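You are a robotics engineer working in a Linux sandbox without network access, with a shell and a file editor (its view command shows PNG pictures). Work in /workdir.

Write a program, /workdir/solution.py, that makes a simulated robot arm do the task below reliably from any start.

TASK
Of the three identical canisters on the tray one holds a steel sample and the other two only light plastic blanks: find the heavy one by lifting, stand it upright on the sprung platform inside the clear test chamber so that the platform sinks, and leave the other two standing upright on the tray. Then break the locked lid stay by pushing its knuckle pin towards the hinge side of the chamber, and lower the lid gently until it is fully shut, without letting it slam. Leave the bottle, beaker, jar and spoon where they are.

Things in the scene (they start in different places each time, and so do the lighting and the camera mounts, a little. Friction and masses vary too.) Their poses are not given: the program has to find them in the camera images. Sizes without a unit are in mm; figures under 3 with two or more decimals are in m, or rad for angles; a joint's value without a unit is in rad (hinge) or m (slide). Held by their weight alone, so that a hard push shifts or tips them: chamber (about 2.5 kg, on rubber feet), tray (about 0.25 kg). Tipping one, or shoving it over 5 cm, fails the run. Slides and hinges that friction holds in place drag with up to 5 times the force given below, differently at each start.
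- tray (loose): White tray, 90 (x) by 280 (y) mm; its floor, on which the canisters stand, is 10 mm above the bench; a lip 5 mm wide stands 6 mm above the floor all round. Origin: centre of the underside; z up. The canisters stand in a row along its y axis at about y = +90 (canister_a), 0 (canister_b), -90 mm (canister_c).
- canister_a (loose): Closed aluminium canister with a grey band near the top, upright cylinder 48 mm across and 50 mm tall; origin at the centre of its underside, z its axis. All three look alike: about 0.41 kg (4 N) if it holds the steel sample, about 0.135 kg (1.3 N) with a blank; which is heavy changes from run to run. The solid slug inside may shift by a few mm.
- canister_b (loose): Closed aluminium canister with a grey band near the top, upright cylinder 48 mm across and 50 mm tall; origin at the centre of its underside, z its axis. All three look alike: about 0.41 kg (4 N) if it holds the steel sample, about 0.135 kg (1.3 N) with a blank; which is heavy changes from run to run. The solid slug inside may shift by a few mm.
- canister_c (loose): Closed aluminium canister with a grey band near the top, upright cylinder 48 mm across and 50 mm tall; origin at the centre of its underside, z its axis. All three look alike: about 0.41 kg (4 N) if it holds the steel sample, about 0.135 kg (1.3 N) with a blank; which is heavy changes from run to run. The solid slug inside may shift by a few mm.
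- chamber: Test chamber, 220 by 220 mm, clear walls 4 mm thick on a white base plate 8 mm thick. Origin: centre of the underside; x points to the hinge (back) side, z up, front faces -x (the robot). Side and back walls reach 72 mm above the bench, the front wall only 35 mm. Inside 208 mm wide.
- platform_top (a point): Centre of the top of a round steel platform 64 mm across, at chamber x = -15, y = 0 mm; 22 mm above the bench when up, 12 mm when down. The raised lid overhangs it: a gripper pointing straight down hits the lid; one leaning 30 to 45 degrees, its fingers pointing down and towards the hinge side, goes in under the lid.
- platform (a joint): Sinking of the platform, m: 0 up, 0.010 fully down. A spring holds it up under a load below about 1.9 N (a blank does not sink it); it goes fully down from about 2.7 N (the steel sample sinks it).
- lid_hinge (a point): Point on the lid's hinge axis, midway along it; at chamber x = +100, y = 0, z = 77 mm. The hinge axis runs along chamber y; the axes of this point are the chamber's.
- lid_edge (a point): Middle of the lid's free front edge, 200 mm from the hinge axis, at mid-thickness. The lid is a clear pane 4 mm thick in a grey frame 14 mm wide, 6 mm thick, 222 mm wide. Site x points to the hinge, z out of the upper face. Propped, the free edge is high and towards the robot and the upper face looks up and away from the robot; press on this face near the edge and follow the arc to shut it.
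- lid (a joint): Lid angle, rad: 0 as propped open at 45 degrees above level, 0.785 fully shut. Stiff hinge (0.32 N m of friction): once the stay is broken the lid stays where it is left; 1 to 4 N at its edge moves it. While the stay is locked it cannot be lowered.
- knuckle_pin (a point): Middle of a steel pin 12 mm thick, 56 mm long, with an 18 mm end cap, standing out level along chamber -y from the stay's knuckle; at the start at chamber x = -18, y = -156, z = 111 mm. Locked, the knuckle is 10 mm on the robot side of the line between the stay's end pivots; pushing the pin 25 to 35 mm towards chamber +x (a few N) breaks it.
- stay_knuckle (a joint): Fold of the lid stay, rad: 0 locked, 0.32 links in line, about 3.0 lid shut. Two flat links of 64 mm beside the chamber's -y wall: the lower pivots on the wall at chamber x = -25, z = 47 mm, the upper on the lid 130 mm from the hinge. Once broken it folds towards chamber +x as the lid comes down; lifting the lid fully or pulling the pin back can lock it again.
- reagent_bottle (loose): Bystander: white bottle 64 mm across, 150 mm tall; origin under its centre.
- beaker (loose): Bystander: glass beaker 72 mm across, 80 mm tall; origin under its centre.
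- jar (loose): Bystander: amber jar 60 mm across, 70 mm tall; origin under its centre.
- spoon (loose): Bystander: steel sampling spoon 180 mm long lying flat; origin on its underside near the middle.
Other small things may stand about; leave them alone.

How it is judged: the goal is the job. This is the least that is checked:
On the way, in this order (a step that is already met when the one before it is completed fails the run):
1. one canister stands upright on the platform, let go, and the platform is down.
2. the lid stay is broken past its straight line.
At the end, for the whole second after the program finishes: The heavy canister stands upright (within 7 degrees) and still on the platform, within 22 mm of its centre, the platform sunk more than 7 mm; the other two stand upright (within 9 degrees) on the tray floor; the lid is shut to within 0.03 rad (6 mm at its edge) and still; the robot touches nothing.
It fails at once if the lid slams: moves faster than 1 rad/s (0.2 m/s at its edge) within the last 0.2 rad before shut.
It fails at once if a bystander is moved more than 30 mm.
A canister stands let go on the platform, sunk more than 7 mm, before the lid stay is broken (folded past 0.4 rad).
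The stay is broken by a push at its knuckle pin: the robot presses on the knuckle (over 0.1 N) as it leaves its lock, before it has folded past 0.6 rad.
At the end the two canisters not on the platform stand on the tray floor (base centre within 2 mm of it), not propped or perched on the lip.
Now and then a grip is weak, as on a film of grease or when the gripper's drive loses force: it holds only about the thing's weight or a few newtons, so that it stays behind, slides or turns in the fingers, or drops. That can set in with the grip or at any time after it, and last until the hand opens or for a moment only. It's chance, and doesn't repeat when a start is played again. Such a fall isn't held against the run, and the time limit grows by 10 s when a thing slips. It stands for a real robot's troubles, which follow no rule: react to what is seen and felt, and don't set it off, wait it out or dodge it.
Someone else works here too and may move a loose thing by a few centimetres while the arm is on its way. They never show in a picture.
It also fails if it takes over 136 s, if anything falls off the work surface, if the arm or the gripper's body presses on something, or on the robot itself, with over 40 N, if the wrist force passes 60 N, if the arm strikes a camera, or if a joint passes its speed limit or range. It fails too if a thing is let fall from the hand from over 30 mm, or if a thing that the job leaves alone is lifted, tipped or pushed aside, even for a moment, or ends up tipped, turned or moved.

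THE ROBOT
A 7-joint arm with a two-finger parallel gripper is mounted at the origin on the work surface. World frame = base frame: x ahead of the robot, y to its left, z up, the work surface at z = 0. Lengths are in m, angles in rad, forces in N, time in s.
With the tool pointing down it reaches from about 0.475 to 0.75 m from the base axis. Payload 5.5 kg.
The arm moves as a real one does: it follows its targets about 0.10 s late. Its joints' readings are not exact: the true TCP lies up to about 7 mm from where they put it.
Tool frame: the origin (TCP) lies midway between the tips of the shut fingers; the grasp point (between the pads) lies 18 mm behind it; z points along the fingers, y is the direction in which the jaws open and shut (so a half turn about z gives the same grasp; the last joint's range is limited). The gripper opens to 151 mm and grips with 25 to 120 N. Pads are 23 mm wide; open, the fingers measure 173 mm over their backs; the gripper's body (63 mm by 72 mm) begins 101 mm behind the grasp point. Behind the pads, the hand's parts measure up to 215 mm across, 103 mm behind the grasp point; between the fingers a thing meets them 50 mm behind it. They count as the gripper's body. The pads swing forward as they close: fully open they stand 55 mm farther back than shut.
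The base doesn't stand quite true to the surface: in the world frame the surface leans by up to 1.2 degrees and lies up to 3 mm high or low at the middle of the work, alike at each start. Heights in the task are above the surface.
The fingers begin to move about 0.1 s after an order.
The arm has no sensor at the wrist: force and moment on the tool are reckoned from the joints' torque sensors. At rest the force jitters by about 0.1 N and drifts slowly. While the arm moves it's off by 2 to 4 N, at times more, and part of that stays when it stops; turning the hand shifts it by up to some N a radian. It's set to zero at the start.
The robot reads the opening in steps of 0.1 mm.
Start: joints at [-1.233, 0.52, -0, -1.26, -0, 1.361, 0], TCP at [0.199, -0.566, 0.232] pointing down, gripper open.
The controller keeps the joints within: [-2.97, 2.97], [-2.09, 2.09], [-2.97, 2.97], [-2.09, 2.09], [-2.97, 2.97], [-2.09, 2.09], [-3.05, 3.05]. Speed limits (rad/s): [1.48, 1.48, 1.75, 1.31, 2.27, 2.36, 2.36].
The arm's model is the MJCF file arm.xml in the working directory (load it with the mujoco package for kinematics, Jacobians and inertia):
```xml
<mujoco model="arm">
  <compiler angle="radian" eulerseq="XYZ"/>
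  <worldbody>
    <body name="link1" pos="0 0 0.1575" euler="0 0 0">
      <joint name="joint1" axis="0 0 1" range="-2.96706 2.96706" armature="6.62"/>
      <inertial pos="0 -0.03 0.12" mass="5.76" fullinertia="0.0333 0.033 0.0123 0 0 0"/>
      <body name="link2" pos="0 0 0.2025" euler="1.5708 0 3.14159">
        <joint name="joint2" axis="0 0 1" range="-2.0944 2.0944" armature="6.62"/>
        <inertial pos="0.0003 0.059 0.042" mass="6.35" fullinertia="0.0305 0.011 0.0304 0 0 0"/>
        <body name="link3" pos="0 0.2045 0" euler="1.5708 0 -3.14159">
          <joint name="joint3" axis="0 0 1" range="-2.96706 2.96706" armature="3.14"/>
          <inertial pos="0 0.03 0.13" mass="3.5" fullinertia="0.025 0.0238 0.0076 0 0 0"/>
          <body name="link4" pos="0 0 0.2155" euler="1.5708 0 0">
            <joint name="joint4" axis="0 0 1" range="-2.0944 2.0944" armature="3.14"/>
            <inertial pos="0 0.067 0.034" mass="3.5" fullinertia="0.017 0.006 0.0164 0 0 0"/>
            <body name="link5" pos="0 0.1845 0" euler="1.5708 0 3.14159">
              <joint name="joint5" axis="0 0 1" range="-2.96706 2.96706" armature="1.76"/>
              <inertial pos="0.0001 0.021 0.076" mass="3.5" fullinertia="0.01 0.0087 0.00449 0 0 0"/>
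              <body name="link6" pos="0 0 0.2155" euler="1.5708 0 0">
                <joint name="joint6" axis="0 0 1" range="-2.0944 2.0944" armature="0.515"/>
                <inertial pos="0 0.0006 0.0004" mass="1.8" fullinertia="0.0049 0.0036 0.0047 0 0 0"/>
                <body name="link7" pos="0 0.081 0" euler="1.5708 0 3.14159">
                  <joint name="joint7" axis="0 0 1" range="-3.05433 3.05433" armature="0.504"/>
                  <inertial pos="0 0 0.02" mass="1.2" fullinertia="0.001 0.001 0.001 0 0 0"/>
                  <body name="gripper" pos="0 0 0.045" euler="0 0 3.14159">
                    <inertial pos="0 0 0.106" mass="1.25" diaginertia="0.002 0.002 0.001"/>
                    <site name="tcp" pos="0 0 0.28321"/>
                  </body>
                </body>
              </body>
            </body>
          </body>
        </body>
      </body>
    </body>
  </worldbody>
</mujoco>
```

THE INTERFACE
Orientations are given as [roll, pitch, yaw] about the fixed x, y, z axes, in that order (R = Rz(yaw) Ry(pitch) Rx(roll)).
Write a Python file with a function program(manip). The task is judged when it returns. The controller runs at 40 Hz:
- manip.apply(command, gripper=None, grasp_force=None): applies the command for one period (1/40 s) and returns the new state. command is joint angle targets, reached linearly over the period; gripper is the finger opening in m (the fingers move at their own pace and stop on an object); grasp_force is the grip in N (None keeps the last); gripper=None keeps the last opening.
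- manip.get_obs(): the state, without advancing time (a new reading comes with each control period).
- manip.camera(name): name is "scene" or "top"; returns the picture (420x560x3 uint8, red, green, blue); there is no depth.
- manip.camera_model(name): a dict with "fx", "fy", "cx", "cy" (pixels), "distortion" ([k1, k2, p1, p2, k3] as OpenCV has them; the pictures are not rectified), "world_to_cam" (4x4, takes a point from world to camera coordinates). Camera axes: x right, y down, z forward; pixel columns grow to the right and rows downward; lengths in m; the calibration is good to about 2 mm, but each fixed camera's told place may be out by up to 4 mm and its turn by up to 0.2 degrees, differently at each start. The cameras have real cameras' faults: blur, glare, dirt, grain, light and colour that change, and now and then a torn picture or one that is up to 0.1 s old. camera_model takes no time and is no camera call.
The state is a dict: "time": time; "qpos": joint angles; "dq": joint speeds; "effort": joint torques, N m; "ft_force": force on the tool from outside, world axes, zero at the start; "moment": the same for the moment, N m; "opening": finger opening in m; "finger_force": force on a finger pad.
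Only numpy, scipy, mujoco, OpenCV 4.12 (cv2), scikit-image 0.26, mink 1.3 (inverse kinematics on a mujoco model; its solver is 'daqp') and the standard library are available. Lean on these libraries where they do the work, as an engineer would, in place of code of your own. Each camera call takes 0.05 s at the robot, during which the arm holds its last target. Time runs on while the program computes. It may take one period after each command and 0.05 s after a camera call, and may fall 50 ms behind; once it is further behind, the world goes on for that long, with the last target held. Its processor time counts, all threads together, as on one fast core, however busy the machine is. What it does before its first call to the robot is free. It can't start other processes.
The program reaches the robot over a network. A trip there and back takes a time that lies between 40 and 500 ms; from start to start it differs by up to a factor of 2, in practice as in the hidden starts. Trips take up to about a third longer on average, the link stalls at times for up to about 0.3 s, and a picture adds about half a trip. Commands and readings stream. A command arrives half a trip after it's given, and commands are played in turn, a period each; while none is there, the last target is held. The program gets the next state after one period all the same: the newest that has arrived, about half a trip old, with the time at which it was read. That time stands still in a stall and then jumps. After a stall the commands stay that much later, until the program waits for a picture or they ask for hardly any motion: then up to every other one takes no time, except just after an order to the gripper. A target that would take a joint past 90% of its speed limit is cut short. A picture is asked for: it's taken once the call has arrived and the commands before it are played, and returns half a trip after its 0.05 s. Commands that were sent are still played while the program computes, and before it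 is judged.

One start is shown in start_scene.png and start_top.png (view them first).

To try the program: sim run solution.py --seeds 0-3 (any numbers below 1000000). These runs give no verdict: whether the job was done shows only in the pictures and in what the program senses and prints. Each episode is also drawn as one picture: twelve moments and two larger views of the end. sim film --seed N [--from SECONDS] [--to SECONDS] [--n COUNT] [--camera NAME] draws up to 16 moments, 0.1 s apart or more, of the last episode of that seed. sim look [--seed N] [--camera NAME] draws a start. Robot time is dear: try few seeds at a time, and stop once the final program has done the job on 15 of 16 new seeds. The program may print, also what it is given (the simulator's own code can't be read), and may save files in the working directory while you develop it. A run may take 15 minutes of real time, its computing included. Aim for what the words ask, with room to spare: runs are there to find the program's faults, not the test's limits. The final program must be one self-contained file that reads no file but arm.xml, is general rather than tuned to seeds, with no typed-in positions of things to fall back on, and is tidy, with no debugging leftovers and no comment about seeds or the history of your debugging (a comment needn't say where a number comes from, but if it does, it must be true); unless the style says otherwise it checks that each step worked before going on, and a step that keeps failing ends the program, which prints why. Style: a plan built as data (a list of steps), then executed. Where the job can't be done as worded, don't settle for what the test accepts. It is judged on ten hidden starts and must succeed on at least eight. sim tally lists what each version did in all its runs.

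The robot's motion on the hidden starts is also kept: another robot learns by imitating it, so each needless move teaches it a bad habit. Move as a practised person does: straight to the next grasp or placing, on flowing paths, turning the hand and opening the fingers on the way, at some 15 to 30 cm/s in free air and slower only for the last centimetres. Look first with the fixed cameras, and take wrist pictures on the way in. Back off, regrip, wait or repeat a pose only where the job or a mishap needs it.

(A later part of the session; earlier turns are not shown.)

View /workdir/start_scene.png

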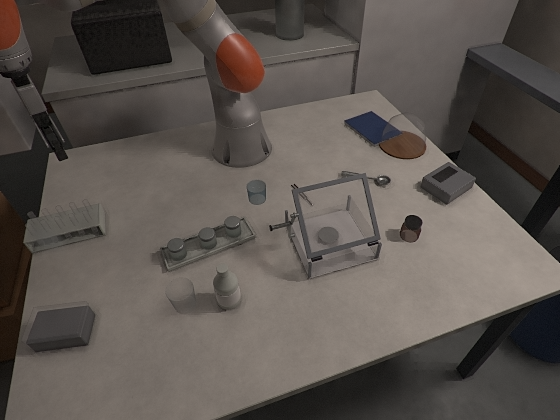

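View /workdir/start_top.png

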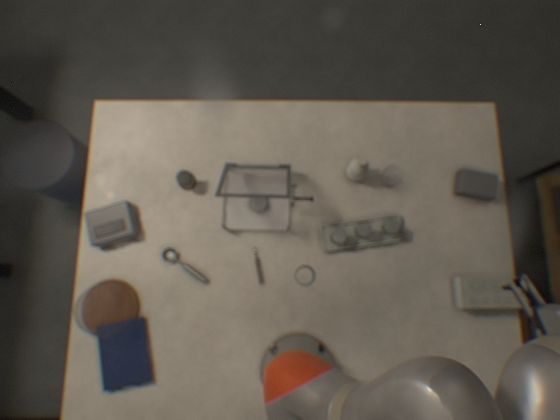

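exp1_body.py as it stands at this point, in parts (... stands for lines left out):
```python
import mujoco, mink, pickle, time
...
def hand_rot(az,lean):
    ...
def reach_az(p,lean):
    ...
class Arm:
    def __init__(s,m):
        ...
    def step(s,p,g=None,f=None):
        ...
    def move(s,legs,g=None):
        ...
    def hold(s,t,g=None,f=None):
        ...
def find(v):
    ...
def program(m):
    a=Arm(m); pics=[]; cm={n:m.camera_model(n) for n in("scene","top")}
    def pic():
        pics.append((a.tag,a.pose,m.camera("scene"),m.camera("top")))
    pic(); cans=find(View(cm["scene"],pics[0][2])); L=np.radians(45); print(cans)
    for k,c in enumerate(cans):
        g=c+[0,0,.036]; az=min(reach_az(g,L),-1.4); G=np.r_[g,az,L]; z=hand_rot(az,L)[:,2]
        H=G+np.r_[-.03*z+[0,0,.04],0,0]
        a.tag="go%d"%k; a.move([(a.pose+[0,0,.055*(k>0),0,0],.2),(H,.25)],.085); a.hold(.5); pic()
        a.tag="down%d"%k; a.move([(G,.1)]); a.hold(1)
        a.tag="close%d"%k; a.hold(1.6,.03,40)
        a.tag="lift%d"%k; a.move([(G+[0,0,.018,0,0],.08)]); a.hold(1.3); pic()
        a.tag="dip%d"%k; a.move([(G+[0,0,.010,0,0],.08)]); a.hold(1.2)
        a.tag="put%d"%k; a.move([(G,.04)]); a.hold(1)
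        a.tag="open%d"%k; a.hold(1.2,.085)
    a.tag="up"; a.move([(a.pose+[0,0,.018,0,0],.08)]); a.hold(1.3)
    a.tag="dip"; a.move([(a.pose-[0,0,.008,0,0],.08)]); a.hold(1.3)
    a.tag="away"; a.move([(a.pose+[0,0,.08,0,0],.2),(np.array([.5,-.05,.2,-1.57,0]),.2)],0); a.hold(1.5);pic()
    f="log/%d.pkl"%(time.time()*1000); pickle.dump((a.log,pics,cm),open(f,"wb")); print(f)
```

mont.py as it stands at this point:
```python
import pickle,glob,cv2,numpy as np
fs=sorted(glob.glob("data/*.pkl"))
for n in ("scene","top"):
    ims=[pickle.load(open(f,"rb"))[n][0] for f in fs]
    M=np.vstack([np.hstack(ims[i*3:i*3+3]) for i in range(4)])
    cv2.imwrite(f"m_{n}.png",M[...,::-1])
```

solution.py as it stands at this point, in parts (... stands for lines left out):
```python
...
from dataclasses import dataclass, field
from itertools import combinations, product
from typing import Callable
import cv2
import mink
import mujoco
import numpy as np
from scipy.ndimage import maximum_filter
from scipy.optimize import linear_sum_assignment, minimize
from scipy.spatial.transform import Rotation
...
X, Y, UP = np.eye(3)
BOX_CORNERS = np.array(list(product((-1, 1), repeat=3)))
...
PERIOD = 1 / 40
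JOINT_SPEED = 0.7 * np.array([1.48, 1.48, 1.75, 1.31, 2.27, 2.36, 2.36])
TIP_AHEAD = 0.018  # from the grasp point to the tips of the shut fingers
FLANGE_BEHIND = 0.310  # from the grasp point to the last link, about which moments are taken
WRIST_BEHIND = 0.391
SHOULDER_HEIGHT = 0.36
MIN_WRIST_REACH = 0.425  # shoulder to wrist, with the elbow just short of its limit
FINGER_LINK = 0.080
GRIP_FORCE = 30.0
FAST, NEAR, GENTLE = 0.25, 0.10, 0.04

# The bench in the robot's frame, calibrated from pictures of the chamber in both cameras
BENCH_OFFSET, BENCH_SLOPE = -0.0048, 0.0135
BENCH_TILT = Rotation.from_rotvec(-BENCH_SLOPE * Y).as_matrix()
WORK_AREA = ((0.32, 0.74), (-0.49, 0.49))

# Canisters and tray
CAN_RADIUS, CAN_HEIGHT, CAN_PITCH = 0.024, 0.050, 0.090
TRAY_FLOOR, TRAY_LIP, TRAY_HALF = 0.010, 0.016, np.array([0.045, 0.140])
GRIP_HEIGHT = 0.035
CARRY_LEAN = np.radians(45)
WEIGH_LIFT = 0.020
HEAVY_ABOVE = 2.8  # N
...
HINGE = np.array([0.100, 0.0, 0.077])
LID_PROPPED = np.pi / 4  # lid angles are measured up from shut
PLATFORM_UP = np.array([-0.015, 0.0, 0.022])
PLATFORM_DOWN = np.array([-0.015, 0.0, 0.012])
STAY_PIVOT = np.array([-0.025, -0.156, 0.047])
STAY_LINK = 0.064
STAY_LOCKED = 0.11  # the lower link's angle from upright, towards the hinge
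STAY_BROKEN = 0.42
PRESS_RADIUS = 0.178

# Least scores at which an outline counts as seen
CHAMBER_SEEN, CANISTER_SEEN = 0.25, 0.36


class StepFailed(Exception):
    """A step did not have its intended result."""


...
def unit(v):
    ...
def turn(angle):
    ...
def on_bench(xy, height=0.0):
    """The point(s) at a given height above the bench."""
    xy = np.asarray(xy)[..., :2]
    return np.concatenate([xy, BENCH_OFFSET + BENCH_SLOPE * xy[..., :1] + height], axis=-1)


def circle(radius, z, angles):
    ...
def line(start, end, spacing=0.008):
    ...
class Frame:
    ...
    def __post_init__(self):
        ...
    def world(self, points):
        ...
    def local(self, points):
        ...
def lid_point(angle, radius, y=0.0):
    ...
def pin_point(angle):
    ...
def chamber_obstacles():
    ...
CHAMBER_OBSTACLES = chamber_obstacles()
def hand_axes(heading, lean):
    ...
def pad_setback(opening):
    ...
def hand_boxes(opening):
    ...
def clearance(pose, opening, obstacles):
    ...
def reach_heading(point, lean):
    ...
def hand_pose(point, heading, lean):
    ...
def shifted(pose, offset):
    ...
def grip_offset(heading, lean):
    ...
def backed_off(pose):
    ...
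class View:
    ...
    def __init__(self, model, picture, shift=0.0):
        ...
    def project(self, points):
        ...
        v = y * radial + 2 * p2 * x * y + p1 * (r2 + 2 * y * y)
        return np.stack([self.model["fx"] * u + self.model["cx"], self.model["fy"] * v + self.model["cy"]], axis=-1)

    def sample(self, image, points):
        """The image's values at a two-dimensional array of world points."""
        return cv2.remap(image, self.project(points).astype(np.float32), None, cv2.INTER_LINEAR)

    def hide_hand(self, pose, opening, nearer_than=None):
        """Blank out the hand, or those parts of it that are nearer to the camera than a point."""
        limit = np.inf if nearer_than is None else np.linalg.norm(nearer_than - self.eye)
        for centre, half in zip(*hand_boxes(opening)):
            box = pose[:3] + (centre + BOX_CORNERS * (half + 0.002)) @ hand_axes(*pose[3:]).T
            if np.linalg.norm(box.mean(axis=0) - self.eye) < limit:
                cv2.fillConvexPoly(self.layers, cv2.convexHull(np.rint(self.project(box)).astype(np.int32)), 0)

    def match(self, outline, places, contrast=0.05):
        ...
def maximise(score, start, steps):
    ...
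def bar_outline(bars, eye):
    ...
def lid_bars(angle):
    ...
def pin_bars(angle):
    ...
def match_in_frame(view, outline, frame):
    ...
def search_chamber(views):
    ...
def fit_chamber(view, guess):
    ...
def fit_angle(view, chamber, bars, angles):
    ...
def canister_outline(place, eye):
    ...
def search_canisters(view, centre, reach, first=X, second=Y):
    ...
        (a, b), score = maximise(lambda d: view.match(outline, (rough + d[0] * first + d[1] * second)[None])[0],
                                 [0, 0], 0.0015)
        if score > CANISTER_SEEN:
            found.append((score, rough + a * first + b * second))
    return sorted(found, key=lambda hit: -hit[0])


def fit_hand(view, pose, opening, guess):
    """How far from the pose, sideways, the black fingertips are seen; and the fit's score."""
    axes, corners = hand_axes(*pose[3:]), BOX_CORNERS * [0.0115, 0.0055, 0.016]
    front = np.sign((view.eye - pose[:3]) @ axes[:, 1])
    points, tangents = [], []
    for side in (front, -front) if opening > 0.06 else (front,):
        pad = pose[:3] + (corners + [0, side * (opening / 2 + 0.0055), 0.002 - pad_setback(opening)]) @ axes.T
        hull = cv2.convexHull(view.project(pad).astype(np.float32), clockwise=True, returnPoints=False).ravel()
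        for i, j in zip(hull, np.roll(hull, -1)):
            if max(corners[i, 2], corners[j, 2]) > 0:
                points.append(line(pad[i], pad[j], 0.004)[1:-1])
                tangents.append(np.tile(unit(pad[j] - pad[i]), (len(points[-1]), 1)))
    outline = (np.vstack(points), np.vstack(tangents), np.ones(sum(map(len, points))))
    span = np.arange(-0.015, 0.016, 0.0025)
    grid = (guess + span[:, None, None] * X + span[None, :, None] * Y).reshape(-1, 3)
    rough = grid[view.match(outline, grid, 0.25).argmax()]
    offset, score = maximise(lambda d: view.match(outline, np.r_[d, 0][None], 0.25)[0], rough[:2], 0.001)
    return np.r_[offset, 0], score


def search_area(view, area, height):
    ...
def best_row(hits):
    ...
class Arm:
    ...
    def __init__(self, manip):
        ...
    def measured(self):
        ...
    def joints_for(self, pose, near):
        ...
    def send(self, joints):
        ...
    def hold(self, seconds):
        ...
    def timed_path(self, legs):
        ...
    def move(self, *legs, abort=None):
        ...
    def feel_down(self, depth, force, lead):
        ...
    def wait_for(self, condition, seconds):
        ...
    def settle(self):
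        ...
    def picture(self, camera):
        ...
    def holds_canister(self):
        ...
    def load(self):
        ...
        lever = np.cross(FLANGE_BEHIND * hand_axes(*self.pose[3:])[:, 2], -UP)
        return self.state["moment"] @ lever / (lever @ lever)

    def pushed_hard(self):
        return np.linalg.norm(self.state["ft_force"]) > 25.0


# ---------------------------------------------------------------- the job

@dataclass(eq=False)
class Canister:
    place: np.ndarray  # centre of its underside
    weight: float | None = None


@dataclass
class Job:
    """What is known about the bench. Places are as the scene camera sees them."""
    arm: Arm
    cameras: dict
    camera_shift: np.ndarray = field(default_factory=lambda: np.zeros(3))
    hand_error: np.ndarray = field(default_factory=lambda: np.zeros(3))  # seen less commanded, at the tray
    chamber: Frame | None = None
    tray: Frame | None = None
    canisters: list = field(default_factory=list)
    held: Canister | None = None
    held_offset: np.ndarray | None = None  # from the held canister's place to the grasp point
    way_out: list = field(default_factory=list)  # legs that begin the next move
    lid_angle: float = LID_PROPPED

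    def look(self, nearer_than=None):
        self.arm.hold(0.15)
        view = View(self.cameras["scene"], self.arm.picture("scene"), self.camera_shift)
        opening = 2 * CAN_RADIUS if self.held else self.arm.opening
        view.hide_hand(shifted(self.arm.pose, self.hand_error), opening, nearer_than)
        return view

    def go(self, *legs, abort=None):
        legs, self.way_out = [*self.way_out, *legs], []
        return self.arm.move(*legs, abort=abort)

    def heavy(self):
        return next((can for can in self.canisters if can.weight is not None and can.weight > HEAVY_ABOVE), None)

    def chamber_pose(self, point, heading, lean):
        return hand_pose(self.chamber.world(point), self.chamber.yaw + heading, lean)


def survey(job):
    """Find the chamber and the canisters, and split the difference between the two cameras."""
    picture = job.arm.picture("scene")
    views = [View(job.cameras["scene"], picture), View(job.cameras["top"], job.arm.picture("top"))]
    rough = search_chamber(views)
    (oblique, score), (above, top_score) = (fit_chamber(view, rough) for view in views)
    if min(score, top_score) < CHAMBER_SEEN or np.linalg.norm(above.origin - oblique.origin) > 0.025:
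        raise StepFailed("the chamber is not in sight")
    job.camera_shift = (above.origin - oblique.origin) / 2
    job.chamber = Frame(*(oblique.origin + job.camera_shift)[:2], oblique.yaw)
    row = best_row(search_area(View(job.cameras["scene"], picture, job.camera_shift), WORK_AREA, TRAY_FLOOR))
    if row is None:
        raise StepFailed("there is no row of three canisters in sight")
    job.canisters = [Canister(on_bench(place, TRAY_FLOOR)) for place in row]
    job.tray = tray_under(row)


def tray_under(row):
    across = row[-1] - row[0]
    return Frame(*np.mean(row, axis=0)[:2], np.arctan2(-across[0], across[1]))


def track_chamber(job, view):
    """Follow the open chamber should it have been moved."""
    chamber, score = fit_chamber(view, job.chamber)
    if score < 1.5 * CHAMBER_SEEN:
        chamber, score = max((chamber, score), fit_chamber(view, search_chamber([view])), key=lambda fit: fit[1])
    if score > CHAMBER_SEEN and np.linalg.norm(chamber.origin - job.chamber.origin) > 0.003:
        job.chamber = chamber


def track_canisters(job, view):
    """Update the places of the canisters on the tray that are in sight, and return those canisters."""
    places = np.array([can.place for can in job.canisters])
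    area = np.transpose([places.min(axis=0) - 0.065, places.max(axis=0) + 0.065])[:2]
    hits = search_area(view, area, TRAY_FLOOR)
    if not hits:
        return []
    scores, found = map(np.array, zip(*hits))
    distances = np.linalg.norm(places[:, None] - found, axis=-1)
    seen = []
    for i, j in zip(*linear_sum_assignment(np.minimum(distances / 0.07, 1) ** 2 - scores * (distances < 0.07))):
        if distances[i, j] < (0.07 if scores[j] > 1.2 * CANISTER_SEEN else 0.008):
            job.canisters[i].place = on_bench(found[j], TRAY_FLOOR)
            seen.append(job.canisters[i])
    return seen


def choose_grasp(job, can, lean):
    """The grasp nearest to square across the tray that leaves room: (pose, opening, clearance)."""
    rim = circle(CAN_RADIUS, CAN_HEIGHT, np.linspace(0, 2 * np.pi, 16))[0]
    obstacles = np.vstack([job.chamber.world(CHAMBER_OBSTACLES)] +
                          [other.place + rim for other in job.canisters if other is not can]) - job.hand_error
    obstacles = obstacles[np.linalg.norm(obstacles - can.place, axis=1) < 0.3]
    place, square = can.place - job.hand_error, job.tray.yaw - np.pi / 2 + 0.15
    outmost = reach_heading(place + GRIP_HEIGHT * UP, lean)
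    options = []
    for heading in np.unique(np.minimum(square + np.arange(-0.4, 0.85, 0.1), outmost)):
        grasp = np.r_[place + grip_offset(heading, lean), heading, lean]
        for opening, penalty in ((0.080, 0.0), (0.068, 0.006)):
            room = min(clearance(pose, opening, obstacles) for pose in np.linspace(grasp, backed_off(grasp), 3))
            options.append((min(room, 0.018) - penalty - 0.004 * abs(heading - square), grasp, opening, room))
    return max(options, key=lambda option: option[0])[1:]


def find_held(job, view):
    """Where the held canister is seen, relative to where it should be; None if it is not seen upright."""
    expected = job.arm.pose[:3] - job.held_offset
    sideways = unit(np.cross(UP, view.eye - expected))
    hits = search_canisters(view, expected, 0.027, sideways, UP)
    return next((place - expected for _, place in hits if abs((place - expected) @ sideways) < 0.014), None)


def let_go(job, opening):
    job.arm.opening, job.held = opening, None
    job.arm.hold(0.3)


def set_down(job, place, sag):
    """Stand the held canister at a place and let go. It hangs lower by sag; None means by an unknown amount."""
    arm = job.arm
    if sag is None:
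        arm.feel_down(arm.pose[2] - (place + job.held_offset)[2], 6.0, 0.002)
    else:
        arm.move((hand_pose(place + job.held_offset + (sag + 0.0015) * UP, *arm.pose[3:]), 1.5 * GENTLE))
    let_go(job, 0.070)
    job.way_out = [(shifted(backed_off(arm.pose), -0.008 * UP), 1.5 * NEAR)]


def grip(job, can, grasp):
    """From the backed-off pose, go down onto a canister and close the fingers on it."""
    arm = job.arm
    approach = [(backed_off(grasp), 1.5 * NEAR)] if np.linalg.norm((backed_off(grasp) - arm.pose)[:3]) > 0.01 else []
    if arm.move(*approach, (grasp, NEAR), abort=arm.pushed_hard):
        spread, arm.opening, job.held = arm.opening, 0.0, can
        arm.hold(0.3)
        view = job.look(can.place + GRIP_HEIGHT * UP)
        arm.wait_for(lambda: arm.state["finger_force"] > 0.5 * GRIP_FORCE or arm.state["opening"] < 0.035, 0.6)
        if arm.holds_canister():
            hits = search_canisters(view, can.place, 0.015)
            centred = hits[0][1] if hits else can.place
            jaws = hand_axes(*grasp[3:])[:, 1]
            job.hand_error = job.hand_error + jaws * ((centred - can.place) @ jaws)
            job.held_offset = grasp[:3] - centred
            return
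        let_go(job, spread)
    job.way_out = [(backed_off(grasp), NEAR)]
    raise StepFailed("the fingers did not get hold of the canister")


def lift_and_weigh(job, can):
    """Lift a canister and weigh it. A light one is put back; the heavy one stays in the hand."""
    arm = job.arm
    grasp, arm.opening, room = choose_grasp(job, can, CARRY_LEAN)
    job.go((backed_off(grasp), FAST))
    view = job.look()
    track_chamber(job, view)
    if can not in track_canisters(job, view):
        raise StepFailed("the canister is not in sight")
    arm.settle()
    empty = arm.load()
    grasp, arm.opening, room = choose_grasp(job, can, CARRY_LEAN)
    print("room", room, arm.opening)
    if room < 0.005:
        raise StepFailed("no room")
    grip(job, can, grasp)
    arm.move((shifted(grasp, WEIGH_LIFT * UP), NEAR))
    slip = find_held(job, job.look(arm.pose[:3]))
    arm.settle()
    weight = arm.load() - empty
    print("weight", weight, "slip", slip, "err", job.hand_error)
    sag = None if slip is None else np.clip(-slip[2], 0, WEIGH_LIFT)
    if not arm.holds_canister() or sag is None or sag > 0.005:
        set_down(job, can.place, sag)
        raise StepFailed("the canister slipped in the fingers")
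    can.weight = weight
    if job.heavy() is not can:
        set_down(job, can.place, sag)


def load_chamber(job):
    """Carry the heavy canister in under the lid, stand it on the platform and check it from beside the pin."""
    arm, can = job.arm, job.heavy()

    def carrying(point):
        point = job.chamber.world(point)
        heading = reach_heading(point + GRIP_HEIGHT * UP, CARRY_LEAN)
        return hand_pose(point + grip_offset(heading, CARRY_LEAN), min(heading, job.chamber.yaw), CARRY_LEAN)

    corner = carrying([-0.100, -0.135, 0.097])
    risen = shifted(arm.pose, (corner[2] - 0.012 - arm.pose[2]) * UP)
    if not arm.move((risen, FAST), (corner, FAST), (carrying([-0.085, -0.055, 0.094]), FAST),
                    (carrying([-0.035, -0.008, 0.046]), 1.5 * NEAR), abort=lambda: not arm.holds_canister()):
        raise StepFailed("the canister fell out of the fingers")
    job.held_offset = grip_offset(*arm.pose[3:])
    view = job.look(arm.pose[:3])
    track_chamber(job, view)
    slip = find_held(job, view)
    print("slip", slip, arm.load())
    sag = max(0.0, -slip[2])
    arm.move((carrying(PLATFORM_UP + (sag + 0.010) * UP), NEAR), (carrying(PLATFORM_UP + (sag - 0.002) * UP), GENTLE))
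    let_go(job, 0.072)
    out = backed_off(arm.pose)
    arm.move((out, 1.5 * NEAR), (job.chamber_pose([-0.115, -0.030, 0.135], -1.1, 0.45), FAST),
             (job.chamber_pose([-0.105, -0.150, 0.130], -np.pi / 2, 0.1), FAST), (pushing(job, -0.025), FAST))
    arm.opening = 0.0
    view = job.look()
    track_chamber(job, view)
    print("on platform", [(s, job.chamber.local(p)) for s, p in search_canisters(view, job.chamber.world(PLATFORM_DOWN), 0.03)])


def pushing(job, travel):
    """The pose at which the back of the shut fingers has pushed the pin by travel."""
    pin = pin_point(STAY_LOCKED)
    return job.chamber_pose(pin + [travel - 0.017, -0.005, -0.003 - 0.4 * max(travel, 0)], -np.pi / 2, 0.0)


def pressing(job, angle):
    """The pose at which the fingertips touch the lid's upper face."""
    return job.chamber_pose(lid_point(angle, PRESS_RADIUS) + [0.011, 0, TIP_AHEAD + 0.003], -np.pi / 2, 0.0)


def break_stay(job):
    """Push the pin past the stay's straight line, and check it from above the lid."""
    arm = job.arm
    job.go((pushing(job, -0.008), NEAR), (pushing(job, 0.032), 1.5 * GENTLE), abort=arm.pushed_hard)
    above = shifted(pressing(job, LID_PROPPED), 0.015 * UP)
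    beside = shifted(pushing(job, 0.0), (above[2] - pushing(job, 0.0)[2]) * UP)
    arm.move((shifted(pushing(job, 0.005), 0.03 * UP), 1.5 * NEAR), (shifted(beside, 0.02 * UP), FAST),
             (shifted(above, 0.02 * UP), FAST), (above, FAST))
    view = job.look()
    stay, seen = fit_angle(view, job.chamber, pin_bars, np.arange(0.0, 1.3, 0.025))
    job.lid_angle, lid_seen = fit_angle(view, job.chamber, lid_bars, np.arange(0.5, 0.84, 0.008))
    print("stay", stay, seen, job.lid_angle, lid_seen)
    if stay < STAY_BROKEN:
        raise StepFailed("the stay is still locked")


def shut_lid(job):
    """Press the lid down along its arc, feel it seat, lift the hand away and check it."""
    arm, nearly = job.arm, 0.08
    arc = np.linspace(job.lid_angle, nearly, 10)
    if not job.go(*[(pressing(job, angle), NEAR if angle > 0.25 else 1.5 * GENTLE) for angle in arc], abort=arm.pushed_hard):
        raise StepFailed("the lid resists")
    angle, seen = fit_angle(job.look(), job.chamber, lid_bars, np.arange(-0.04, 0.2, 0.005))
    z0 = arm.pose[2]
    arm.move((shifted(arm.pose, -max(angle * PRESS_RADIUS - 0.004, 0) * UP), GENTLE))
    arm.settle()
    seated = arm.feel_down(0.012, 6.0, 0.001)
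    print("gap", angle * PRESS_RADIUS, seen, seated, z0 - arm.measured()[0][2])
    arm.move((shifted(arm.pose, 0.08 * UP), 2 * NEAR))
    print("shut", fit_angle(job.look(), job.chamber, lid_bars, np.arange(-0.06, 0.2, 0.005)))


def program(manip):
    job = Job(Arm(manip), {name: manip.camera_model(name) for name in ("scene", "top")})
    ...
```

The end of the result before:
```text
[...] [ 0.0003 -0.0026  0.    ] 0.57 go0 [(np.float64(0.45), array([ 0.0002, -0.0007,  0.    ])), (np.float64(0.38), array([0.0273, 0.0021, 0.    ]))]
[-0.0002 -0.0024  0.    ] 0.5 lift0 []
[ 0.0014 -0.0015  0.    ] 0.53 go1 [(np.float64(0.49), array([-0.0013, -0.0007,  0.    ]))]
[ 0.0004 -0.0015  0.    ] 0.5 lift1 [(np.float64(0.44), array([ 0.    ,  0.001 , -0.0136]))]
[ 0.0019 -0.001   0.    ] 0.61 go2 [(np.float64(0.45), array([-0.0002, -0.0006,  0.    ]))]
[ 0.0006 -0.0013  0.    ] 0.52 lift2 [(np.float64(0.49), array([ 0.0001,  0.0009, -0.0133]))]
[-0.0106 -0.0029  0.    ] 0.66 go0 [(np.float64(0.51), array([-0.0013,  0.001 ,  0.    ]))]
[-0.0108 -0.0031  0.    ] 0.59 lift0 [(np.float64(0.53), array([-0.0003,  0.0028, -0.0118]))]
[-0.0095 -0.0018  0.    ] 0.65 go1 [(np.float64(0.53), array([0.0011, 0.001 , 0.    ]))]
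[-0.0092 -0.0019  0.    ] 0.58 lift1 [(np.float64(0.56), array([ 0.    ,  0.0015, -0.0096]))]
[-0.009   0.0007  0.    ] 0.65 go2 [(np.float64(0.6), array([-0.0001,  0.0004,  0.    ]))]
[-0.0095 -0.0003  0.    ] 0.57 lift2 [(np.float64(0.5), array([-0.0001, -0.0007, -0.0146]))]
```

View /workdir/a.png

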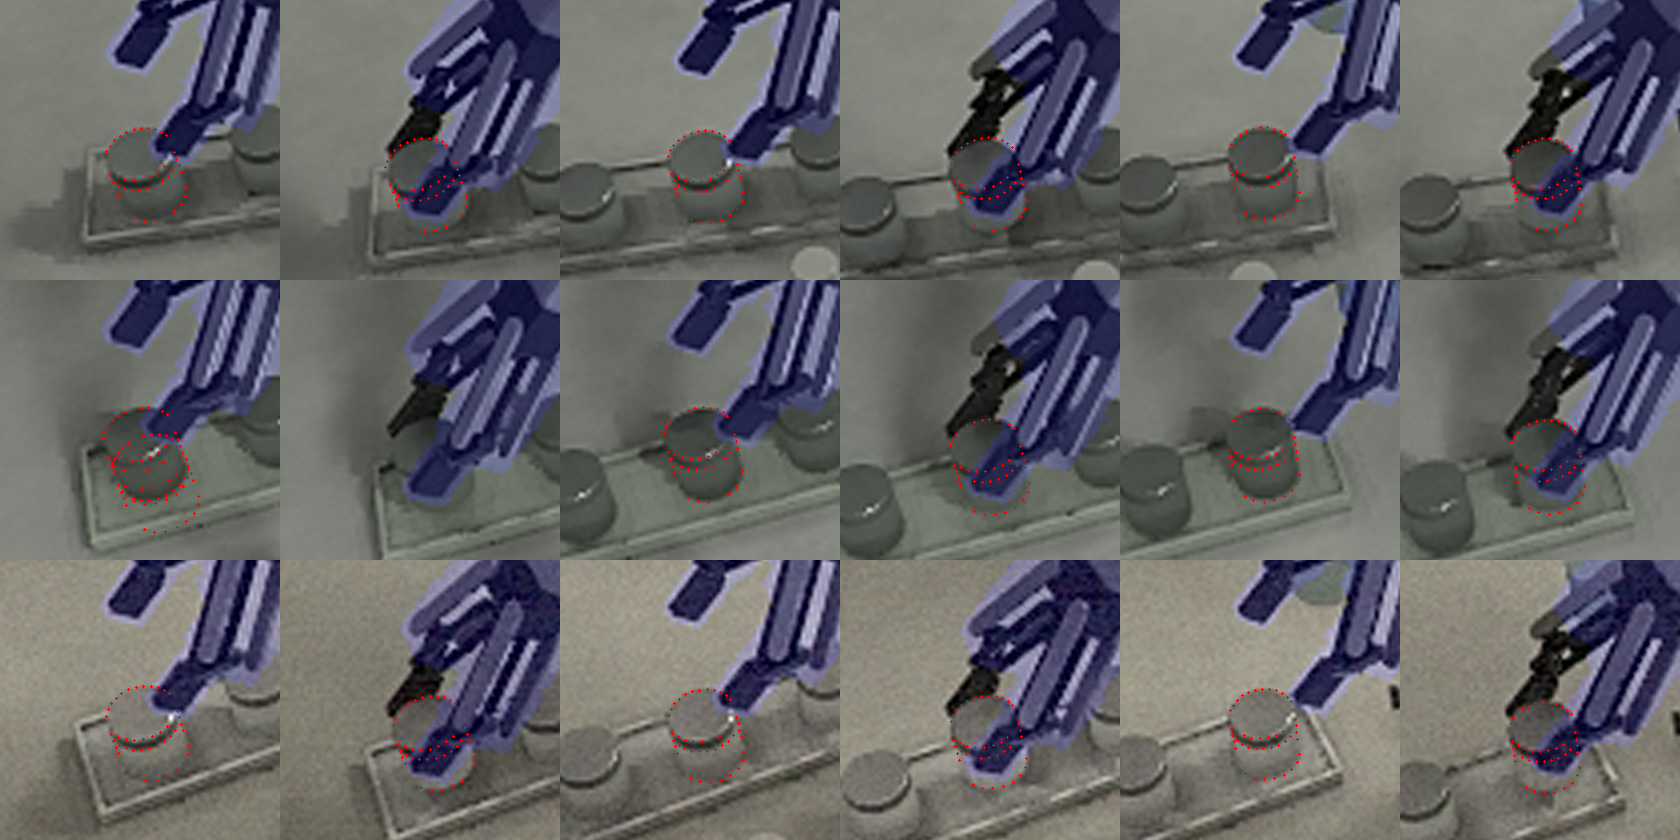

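```bash
cd /workdir; cat > rec.py <<'E'


import pickle, time as _t, traceback
class Rec:
    def __init__(s,m): s.m=m; s.log=[]; s.pics=[]; s.tag="start"
    def get_obs(s): return s.m.get_obs()
    def camera_model(s,n): return s.m.camera_model(n)
    def camera(s,n):
        im=s.m.camera(n); s.pics.append((s.tag,n,s.m.get_obs()["time"],im,ARM[0].pose.copy(),ARM[0].opening)); return im
    def apply(s,q,g=None,f=None):
        import sys
        fr=sys._getframe(2)
        while fr.f_code.co_qualname.startswith(("Arm.","Job.")): fr=fr.f_back
        s.tag=fr.f_code.co_name
        if HOOK: g=HOOK[0](s,g)
        o=s.m.apply(q,g,f); s.log.append(dict(o,cmd=np.array(q),pose=ARM[0].pose.copy(),tag=s.tag)); return o
ARM=[];HOOK=[]
_init=Arm.__init__
def _i(s,m): ARM.append(s); _init(s,m)
Arm.__init__=_i
_program=program
def program(m):
    np.set_printoptions(precision=4,suppress=True,linewidth=170,legacy="1.25")
    r=Rec(m)
    try: _program(r)
    except Exception: print(traceback.format_exc())
    f="log/%d.pkl"%(_t.time()*1000); pickle.dump((r.log,r.pics,{n:m.camera_model(n) for n in("scene","top")}),open(f,"wb")); print(f)
E
cat > touch.py <<'E'
def program(manip):
    job = Job(Arm(manip), {name: manip.camera_model(name) for name in ("scene", "top")}); arm=job.arm; arm.opening=0
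    for xy in ([.42,-.45],[.60,-.43],[.62,-.09],[.43,-.03],[.43,.22]):
        if xy==[.62,-.09]: arm.move((hand_pose([.55,-.3,.25],-1.57,0),FAST))
        P=lambda z:hand_pose([*xy,z+.018],-1.57,0)
        arm.move((shifted(arm.pose,(.15-arm.pose[2])*UP*(arm.pose[2]<.15)),FAST),(P(.13),FAST),(P(.012),.15)); arm.hold(.3)
        vs=[View(job.cameras[n],arm.picture(n)) for n in ("scene","top")]
        e=fit_hand(vs[0],arm.pose,0,np.zeros(3)); arm.settle(); f0=arm.state["ft_force"][2]
        ok=arm.feel_down(.028,4,.0012); z=arm.measured()[0][2]-.018; f=arm.state["ft_force"][2]-f0; arm.hold(.8)
        print(xy,ok,"z %.4f f %.1f; then cmd %.4f meas %.4f f %.1f"%(z,f,arm.pose[2]-.018,arm.measured()[0][2]-.018,arm.state["ft_force"][2]-f0),e)
    arm.move((shifted(arm.pose,.05*UP),FAST))
E
sed -i 's/,\[.43,.22\])/)/' touch.py; mkdir -p old; mv log/*.pkl old/; cat solution.py touch.py rec.py > exp2.py; sim run exp2.py --seeds 6-8
cat > t7.py <<'E'
from solution import *
import pickle,glob
np.set_printoptions(precision=4,suppress=True,linewidth=170); A=[]
for f in sorted(glob.glob("data/*.pkl")):
    d=pickle.load(open(f,"rb")); v,t=[View(d[n+"_m"],np.mean(d[n],0)) for n in ("scene","top")]
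    row=best_row(search_area(v,WORK_AREA,.01))
    pts,tan=circle(.024,.05,np.linspace(0,6.28,24,endpoint=False)); o=(np.vstack([p+pts for p in row]),np.tile(tan,(3,1)),np.zeros(72))
    sp=np.arange(-.02,.02,.001); g=(sp[:,None,None]*X+sp[None,:,None]*Y).reshape(-1,3); s=t.match(o,g,.02); 
    r=search_chamber([v,t]); (a,_),(b,_)=[fit_chamber(x,r) for x in (v,t)]
    print(g[s.argmax()],s.max().round(2),b.origin-a.origin); A.append(g[s.argmax()]-(b.origin-a.origin))
print(np.median(A,0),np.std(A,0))
E
python t7.py
```

```text
seed 6: ran (45.36 s)
  peaks (forces smoothed over 0.04 s; joint_speed as a share of its limit): {'wrist_N': 54.13, 'joint_speed': 0.65}
  printed:
    [0.42, -0.45] True z -0.0069 f 4.5; then cmd -0.0079 meas -0.0071 f 28.2 (array([-0.004 , -0.0077,  0.    ]), 0.5761444331385407)
    [0.6, -0.43] True z -0.0043 f 4.1; then cmd -0.0053 meas -0.0045 f 19.4 (array([-0.0012, -0.007 ,  0.    ]), 0.537905771086703)
    [0.62, -0.09] True z -0.0023 f 4.8; then cmd -0.0034 meas -0.0025 f 27.8 (array([ 0.0012, -0.0039,  0.    ]), 0.5680410583259637)
    [0.43, -0.03] True z -0.0044 f 7.2; then cmd -0.0054 meas -0.0046 f 52.9 (array([ 0.0002, -0.0036,  0.    ]), 0.5755470962831525)
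    log/1799218902018.pkl
seed 7: ran (47.83 s)
  peaks (forces smoothed over 0.04 s; joint_speed as a share of its limit): {'wrist_N': 57.57, 'joint_speed': 0.66}
  printed:
    [0.42, -0.45] True z -0.0068 f 4.1; then cmd -0.0080 meas -0.0071 f 30.2 (array([-0.0102, -0.0062,  0.    ]), 0.5932210700922225)
    [0.6, -0.43] True z -0.0043 f 5.1; then cmd -0.0055 meas -0.0045 f 21.2 (array([-0.0075, -0.0064,  0.    ]), 0.5491443827589448)
    [0.62, -0.09] True z -0.0023 f 5.5; then cmd -0.0035 meas -0.0025 f 29.6 (array([-0.0027, -0.0023,  0.    ]), 0.541235201119881)
    [0.43, -0.03] True z -0.0044 f 6.9; then cmd -0.0055 meas -0.0047 f 56.2 (array([-0.0036, -0.0013,  0.    ]), 0.5774256546821782)
    log/1799218908442.pkl
seed 8: ran (45.81 s)
  peaks (forces smoothed over 0.04 s; joint_speed as a share of its limit): {'wrist_N': 56.91, 'joint_speed': 0.66}
  printed:
    [0.42, -0.45] True z -0.0068 f 4.3; then cmd -0.0080 meas -0.0071 f 30.0 (array([-0.0013, -0.0073,  0.    ]), 0.6143912418821746)
    [0.6, -0.43] True z -0.0043 f 5.8; then cmd -0.0055 meas -0.0045 f 21.3 (array([ 0.0003, -0.0075,  0.    ]), 0.5734155843764335)
    [0.62, -0.09] True z -0.0023 f 5.0; then cmd -0.0035 meas -0.0025 f 29.5 (array([ 0.005 , -0.0053,  0.    ]), 0.5632022607548693)
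    [0.43, -0.03] True z -0.0044 f 5.3; then cmd -0.0055 meas -0.0047 f 55.4 (array([ 0.0053, -0.0038,  0.    ]), 0.6394810847350013)
    log/1799218903785.pkl
seed 6 drawn, picture: /workdir/pics/film_18_6.png
seed 7 drawn, picture: /workdir/pics/film_18_7.png
seed 8 drawn, picture: /workdir/pics/film_18_8.png
3 run
[0.006 0.003 0.   ] 0.6 [0.0103 0.0005 0.0001]
[-0.014  0.015  0.   ] 0.31 [-0.0073  0.0073 -0.0001]
[-0.006  0.005  0.   ] 0.35 [-0.0005  0.0029 -0.    ]
[-0.005  0.002  0.   ] 0.61 [ 0.0005 -0.0013  0.    ]
[-0.012  0.006  0.   ] 0.41 [-0.0005 -0.0016 -0.    ]
[0.004 0.001 0.   ] 0.39 [ 0.0049 -0.0024  0.0001]
[0.002 0.002 0.   ] 0.41 [-0.001  -0.0026 -0.    ]
[-0.014  0.002  0.   ] 0.36 [-0.0012  0.0002 -0.    ]
[-0.011  0.001  0.   ] 0.57 [-0.0063  0.0016 -0.0001]
[0.001 0.004 0.   ] 0.41 [ 0.0062 -0.0001  0.0001]
[-0.015  0.008  0.   ] 0.39 [-0.0026  0.0041 -0.    ]
[-0.01   0.005  0.   ] 0.33 [-0.0015 -0.0037 -0.    ]
[-0.0055  0.0036  0.    ] [0.0044 0.0026 0.0001]
```

```bash
cd /workdir; python - <<'E'
s=open("solution.py").read()
a=s.index("# The bench in the robot's frame"); b=s.index("WORK_AREA =")
s=s[:a]+'''# Calibration, from touching the bench and from pictures in both cameras
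BENCH_OFFSET, BENCH_SLOPE = -0.0065, np.array([0.0135, 0.0056])
BENCH_TILT = Rotation.from_rotvec([BENCH_SLOPE[1], -BENCH_SLOPE[0], 0.0]).as_matrix()
HAND_RIDES_HIGH = 0.0035
'''+s[b:]
s=s.replace("BENCH_OFFSET + BENCH_SLOPE * xy[..., :1] + height]","BENCH_OFFSET + xy @ BENCH_SLOPE[:, None] + height]")
a=s.index("# ---------------------------------------------------------------- the job")
s=s[:a]+'''# ---------------------------------------------------------------- the job

@dataclass(eq=False)
class Canister:
    place: np.ndarray  # centre of its underside
    weight: float | None = None


@dataclass
class Job:
    """What is known about the bench. Places are as the scene camera sees them."""
    arm: Arm
    cameras: dict
    camera_shift: np.ndarray = field(default_factory=lambda: np.zeros(3))
    hand_error: np.ndarray = field(default_factory=lambda: HAND_RIDES_HIGH * UP)  # seen less commanded
    chamber: Frame | None = None
    tray: Frame | None = None
    canisters: list = field(default_factory=list)
    held: Canister | None = None
    way_out: list = field(default_factory=list)  # legs that begin the next move
    lid_angle: float = LID_PROPPED

    def look(self, align=True):
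        """A picture with the hand blanked out; the fingertips in it align the hand with the camera."""
        self.arm.hold(0.15)
        view = View(self.cameras["scene"], self.arm.picture("scene"), self.camera_shift)
        opening = 2 * CAN_RADIUS if self.held else self.arm.opening
        if align:
            offset, score = fit_hand(view, self.seen_pose(), opening)
            print("   hand", self.hand_error + offset, round(score, 2))
            if score > HAND_SEEN:
                self.hand_error = self.hand_error + offset
        view.hide_hand(self.seen_pose(), opening, front_only=self.held is not None)
        return view

    def seen_pose(self):
        return self.arm.pose + np.r_[self.hand_error, 0, 0]

    def go(self, *legs, abort=None):
        legs, self.way_out = [*self.way_out, *legs], []
        return self.arm.move(*legs, abort=abort)

    def heavy(self):
        return next((can for can in self.canisters if can.weight is not None and can.weight > HEAVY_ABOVE), None)

    def holding_at(self, place, heading, lean):
        """The pose at which the hand holds a canister that is at a place."""
        return hand_pose(place + grip_offset(heading, lean) - self.hand_error, heading, lean)

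    def chamber_pose(self, point, heading, lean):
        return hand_pose(self.chamber.world(point) - self.hand_error, self.chamber.yaw + heading, lean)


def survey(job):
    """Find the chamber and the canisters, and split the difference between the two cameras."""
    picture = job.arm.picture("scene")
    views = [View(job.cameras["scene"], picture), View(job.cameras["top"], job.arm.picture("top"))]
    rough = search_chamber(views)
    (oblique, score), (above, top_score) = (fit_chamber(view, rough) for view in views)
    if min(score, top_score) < CHAMBER_SEEN or np.linalg.norm(above.origin - oblique.origin) > 0.025:
        raise StepFailed("the chamber is not in sight")
    job.camera_shift = (above.origin - oblique.origin) / 2
    job.chamber = Frame(*(oblique.origin + job.camera_shift)[:2], oblique.yaw)
    row = best_row(search_area(View(job.cameras["scene"], picture, job.camera_shift), WORK_AREA, TRAY_FLOOR))
    if row is None:
        raise StepFailed("there is no row of three canisters in sight")
    job.canisters = [Canister(on_bench(place, TRAY_FLOOR)) for place in row]
    job.tray = tray_under(row)


def tray_under(row):
    across = row[-1] - row[0]
    return Frame(*np.mean(row, axis=0)[:2], np.arctan2(-across[0], across[1]))


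def track_chamber(job, view):
    """Follow the open chamber should it have been moved."""
    chamber, score = fit_chamber(view, job.chamber)
    if score < 1.5 * CHAMBER_SEEN:
        chamber, score = max((chamber, score), fit_chamber(view, search_chamber([view])), key=lambda fit: fit[1])
    if score > CHAMBER_SEEN and np.linalg.norm(chamber.origin - job.chamber.origin) > 0.003:
        print("   chamber moved", chamber, score)
        job.chamber = chamber


def track_canisters(job, view):
    """Update the places of the canisters on the tray that are in sight, and return those canisters."""
    places = np.array([can.place for can in job.canisters])
    area = np.transpose([places.min(axis=0) - 0.065, places.max(axis=0) + 0.065])[:2]
    hits = search_area(view, area, TRAY_FLOOR)
    if not hits:
        return []
    scores, found = map(np.array, zip(*hits))
    distances = np.linalg.norm(places[:, None] - found, axis=-1)
    seen = []
    for i, j in zip(*linear_sum_assignment(np.minimum(distances / 0.07, 1) ** 2 - scores * (distances < 0.07))):
        print("   can", i, found[j] - places[i], round(scores[j], 2))
        if distances[i, j] < (0.07 if scores[j] > 1.2 * CANISTER_SEEN else 0.008):
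            job.canisters[i].place = on_bench(found[j], TRAY_FLOOR)
            seen.append(job.canisters[i])
    return seen


def choose_grasp(job, can, lean):
    """The grasp nearest to square across the tray that leaves room: (pose, opening, clearance)."""
    rim = circle(CAN_RADIUS, CAN_HEIGHT, np.linspace(0, 2 * np.pi, 16))[0]
    obstacles = np.vstack([job.chamber.world(CHAMBER_OBSTACLES)] +
                          [other.place + rim for other in job.canisters if other is not can])
    obstacles = obstacles[np.linalg.norm(obstacles - can.place, axis=1) < 0.3] - job.hand_error
    square = job.tray.yaw - np.pi / 2 + 0.15
    outmost = reach_heading(can.place + GRIP_HEIGHT * UP - job.hand_error, lean)
    options = []
    for heading in np.unique(np.minimum(square + np.arange(-0.4, 0.85, 0.1), outmost)):
        grasp = job.holding_at(can.place, heading, lean)
        for opening, penalty in ((0.076, 0.0), (0.064, 0.004)):
            room = min(clearance(pose, opening, obstacles) for pose in np.linspace(grasp, backed_off(grasp), 3))
            options.append((min(room, 0.015) - penalty - 0.004 * abs(heading - square), grasp, opening, room))
    return max(options, key=lambda option: option[0])[1:]


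def find_held(job, view):
    """Where the held canister is seen, relative to where it should be; None if it is not seen upright."""
    expected = job.seen_pose()[:3] - grip_offset(*job.arm.pose[3:])
    sideways = unit(np.cross(UP, view.eye - expected))
    hits = search_canisters(view, expected - 0.008 * UP, 0.021, sideways, UP)
    print("   held", [(round(s, 2), p - expected) for s, p in hits])
    return next((place - expected for _, place in hits if abs((place - expected) @ sideways) < 0.012), None)


def let_go(job, opening):
    job.arm.opening, job.held = opening, None
    job.arm.hold(0.25)


def lift_and_weigh(job, can):
    """Lift a canister and weigh it. A light one is put back; the heavy one stays in the hand."""
    arm = job.arm
    grasp, arm.opening, room = choose_grasp(job, can, CARRY_LEAN)
    job.go((backed_off(grasp), FAST))
    view = job.look()
    track_chamber(job, view)
    if can not in track_canisters(job, view):
        raise StepFailed("the canister is not in sight")
    arm.settle()
    empty = arm.load()
    grasp, arm.opening, room = choose_grasp(job, can, CARRY_LEAN)
    print("room", room, arm.opening)
    if room < 0.005:
        raise StepFailed("no room")
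    arm.move((grasp, NEAR))
    spread, arm.opening, job.held = arm.opening, 0.0, can
    arm.wait_for(lambda: arm.state["finger_force"] > 0.5 * GRIP_FORCE or arm.state["opening"] < 0.035, 1.5)
    arm.move((shifted(grasp, WEIGH_LIFT * UP), NEAR))
    slip = find_held(job, job.look())
    arm.settle()
    weight = arm.load() - empty
    print("weight", weight, "slip", slip)
    can.weight = weight
    if job.heavy() is not can:
        arm.move((shifted(grasp, 0.0015 * UP), 1.5 * GENTLE))
        let_go(job, spread)
        job.way_out = [(shifted(backed_off(arm.pose), -0.008 * UP), 1.5 * NEAR)]


def carrying(job, point):
    """The pose that holds a canister at a point of the chamber, the fingers as near to the hinge as reach allows."""
    place = job.chamber.world(point)
    heading = min(reach_heading(place + GRIP_HEIGHT * UP - job.hand_error, CARRY_LEAN), job.chamber.yaw)
    return job.holding_at(place, heading, CARRY_LEAN)


def load_chamber(job):
    """Carry the heavy canister in under the lid, stand it on the platform and check it from beside the pin."""
    arm, can = job.arm, job.heavy()
    corner = carrying(job, [-0.100, -0.135, 0.097])
    risen = shifted(arm.pose, (corner[2] - 0.012 - arm.pose[2]) * UP)
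    if not arm.move((risen, FAST), (corner, FAST), (carrying(job, [-0.085, -0.055, 0.094]), FAST),
                    (carrying(job, [-0.035, -0.008, 0.046]), 1.5 * NEAR), abort=lambda: not arm.holds_canister()):
        raise StepFailed("the canister fell out of the fingers")
    view = job.look()
    track_chamber(job, view)
    slip = find_held(job, view)
    print("slip", slip, arm.load())
    sag = 0
    arm.move((carrying(job, PLATFORM_UP + (sag + 0.010) * UP), NEAR), (carrying(job, PLATFORM_UP + (sag + 0.001) * UP), GENTLE))
    let_go(job, 0.070)
    out = backed_off(arm.pose)
    arm.move((out, 1.5 * NEAR))
    arm.opening = 0.0
    arm.move((job.chamber_pose([-0.115, -0.030, 0.135], -1.1, 0.45), FAST),
             (job.chamber_pose([-0.105, -0.150, 0.130], -np.pi / 2, 0.1), FAST), (pushing(job, -0.025), FAST))
    view = job.look()
    track_chamber(job, view)
    print("on platform", [(s, job.chamber.local(p)) for s, p in search_canisters(view, job.chamber.world(PLATFORM_DOWN), 0.03)])


def pushing(job, travel):
    """The pose at which the back of the shut fingers has pushed the pin by travel."""
    pin = pin_point(STAY_LOCKED)
    return job.chamber_pose(pin + [travel - 0.017, -0.005, -0.003 - 0.4 * max(travel, 0)], -np.pi / 2, 0.0)


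def pressing(job, angle):
    """The pose at which the fingertips touch the lid's upper face."""
    return job.chamber_pose(lid_point(angle, PRESS_RADIUS) + [0.011, 0, TIP_AHEAD + 0.003], -np.pi / 2, 0.0)


def break_stay(job):
    """Push the pin past the stay's straight line, and check it from above the lid."""
    arm = job.arm
    job.go((pushing(job, -0.008), NEAR), (pushing(job, 0.032), 1.5 * GENTLE), abort=arm.pushed_hard)
    above = shifted(pressing(job, LID_PROPPED), 0.015 * UP)
    beside = shifted(pushing(job, 0.0), (above[2] - pushing(job, 0.0)[2]) * UP)
    arm.move((shifted(pushing(job, 0.005), 0.03 * UP), 1.5 * NEAR), (shifted(beside, 0.02 * UP), FAST),
             (shifted(above, 0.02 * UP), FAST), (above, FAST))
    view = job.look()
    stay, seen = fit_angle(view, job.chamber, pin_bars, np.arange(0.0, 1.3, 0.025))
    job.lid_angle, lid_seen = fit_angle(view, job.chamber, lid_bars, np.arange(0.5, 0.84, 0.008))
    print("stay", stay, seen, job.lid_angle, lid_seen)
    if stay < STAY_BROKEN:
        raise StepFailed("the stay is still locked")


def shut_lid(job):
    """Press the lid down along its arc, feel it seat, lift the hand away and check it."""
    arm, nearly = job.arm, 0.06
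    arc = np.linspace(job.lid_angle, nearly, 10)
    if not job.go(*[(pressing(job, angle), NEAR if angle > 0.25 else 1.5 * GENTLE) for angle in arc], abort=arm.pushed_hard):
        raise StepFailed("the lid resists")
    angle, seen = fit_angle(job.look(), job.chamber, lid_bars, np.arange(-0.04, 0.2, 0.005))
    z0 = arm.pose[2]
    arm.move((shifted(arm.pose, -0.005 * UP), GENTLE))
    arm.settle()
    seated = arm.feel_down(0.012, 8.0, 0.0004)
    arm.hold(0.8)
    print("gap", angle * PRESS_RADIUS, seen, seated, z0 - arm.measured()[0][2], "nominal", z0 - pressing(job, 0)[2])
    arm.move((shifted(arm.pose, 0.08 * UP), 2 * NEAR))
    print("shut", fit_angle(job.look(), job.chamber, lid_bars, np.arange(-0.06, 0.2, 0.005)))


def program(manip):
    job = Job(Arm(manip), {name: manip.camera_model(name) for name in ("scene", "top")})
    survey(job)
    print(job.chamber, job.camera_shift, [c.place for c in job.canisters])
    for can in job.canisters:
        if not job.heavy():
            lift_and_weigh(job, can)
    load_chamber(job)
    break_stay(job)
    shut_lid(job)
'''
s=s.replace("def fit_hand(view, pose, opening, guess):","def fit_hand(view, pose, opening):").replace("(guess + span[:, None, None] * X","(span[:, None, None] * X")
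s=s.replace("CHAMBER_SEEN, CANISTER_SEEN = 0.25, 0.36","CHAMBER_SEEN, CANISTER_SEEN, HAND_SEEN = 0.25, 0.34, 0.40")
s=s.replace('''nearer_than=None):
        """Blank out the hand, or those parts of it that are nearer to the camera than a point."""
        limit = np.inf if nearer_than is None else np.linalg.norm(nearer_than - self.eye)''','''front_only):
        """Blank out the hand, or only those parts of it that are nearer to the camera than its grasp point."""
        limit = np.linalg.norm(pose[:3] - self.eye) if front_only else np.inf''')
open("solution.py","w").write(s)
E
cat > mc.py <<'E'
# offline clearance check over random layouts
from solution import *
import solution as S
np.set_printoptions(precision=3,suppress=True,linewidth=170)
class M:
    def get_obs(s): return dict(qpos=np.array([-1.233,.52,0,-1.26,0,1.361,0]),opening=.15)
rng=np.random.default_rng(0); U=rng.uniform; rooms=[];R=[]
for k in range(300):
    job=Job(Arm(M()) if k==0 else job.arm,{}); job.chamber=Frame(U(.55,.615),U(.13,.2),U(-.16,.16)); job.tray=Frame(U(.445,.505),U(-.26,-.2),U(-.2,.2))
    job.canisters=[Canister(job.tray.world([U(-.005,.005),y+U(-.005,.005),.01])) for y in(-.09,0,.09)]
    gs=[choose_grasp(job,c,CARRY_LEAN) for c in job.canisters]; rooms.append([g[2] for g in gs])
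    if k>=60 or gs[2][2]<.005: continue
    arm=job.arm; arm.__init__(M()); obs=job.chamber.world(CHAMBER_OBSTACLES); g=gs[2][0]; r=[]; Q=[]
    def run(legs,op,ob=obs):
        P=arm.timed_path([(l,FAST) for l in legs]); arm.target=P[-1,:7]; arm.pose=P[-1,7:]; Q.extend(P[:,:7])
        r.append(min(clearance(p[7:],op,ob-job.hand_error) for p in P[::2])); return P
    run([backed_off(gs[0][0]),gs[0][0],backed_off(gs[0][0]),backed_off(g),g],gs[2][1])
    corner=carrying(job,[-.1,-.135,.097]); P=run([shifted(g,(corner[2]-.012-g[2])*UP),corner,carrying(job,[-.085,-.055,.094]),carrying(job,[-.035,-.008,.046])],.048)
    def cd(p):
        d=obs-(p[:3]+job.hand_error-grip_offset(*p[3:])+.025*UP); return np.hypot(np.maximum(np.hypot(d[:,0],d[:,1])-.024,0),np.maximum(abs(d[:,2])-.025,0)).min()
    r.append(min(cd(p[7:]) for p in P))
    run([carrying(job,PLATFORM_UP+.01*UP),carrying(job,PLATFORM_UP)],.048)
    run([backed_off(arm.pose),job.chamber_pose([-0.115, -0.030, 0.135], -1.1, 0.45)],.07)
    run([job.chamber_pose([-0.105, -0.150, 0.130], -np.pi / 2, 0.1),pushing(job,-.025)],0)
    R.append(np.r_[r,np.abs(Q).max(0)])
print(np.percentile(rooms,[0,2,5,10,20,50],axis=0)); print(np.min(R,0)[:6],np.median(R,0)[:6],np.max(R,0)[6:])
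E
python mc.py
```

```text
Traceback (most recent call last):
  File "/workdir/mc.py", line 17, in <module>
    run([backed_off(gs[0][0]),gs[0][0],backed_off(gs[0][0]),backed_off(g),g],gs[2][1])
    ~~~^^^^^^^^^^^^^^^^^^^^^^^^^^^^^^^^^^^^^^^^^^^^^^^^^^^^^^^^^^^^^^^^^^^^^^^^^^^^^^^
  File "/workdir/mc.py", line 15, in run
    P=arm.timed_path([(l,FAST) for l in legs]); arm.target=P[-1,:7]; arm.pose=P[-1,7:]; Q.extend(P[:,:7])
  File "/workdir/solution.py", line 456, in timed_path
    knots.append(np.r_[self.joints_for(between, knots[-1][:7]), between])
                       ~~~~~~~~~~~~~~~^^^^^^^^^^^^^^^^^^^^^^^^
  File "/workdir/solution.py", line 438, in joints_for
    raise StepFailed(f"the arm cannot reach {pose.round(3)}")
solution.StepFailed: the arm cannot reach [ 0.356 -0.383  0.158 -1.368  0.478]
```

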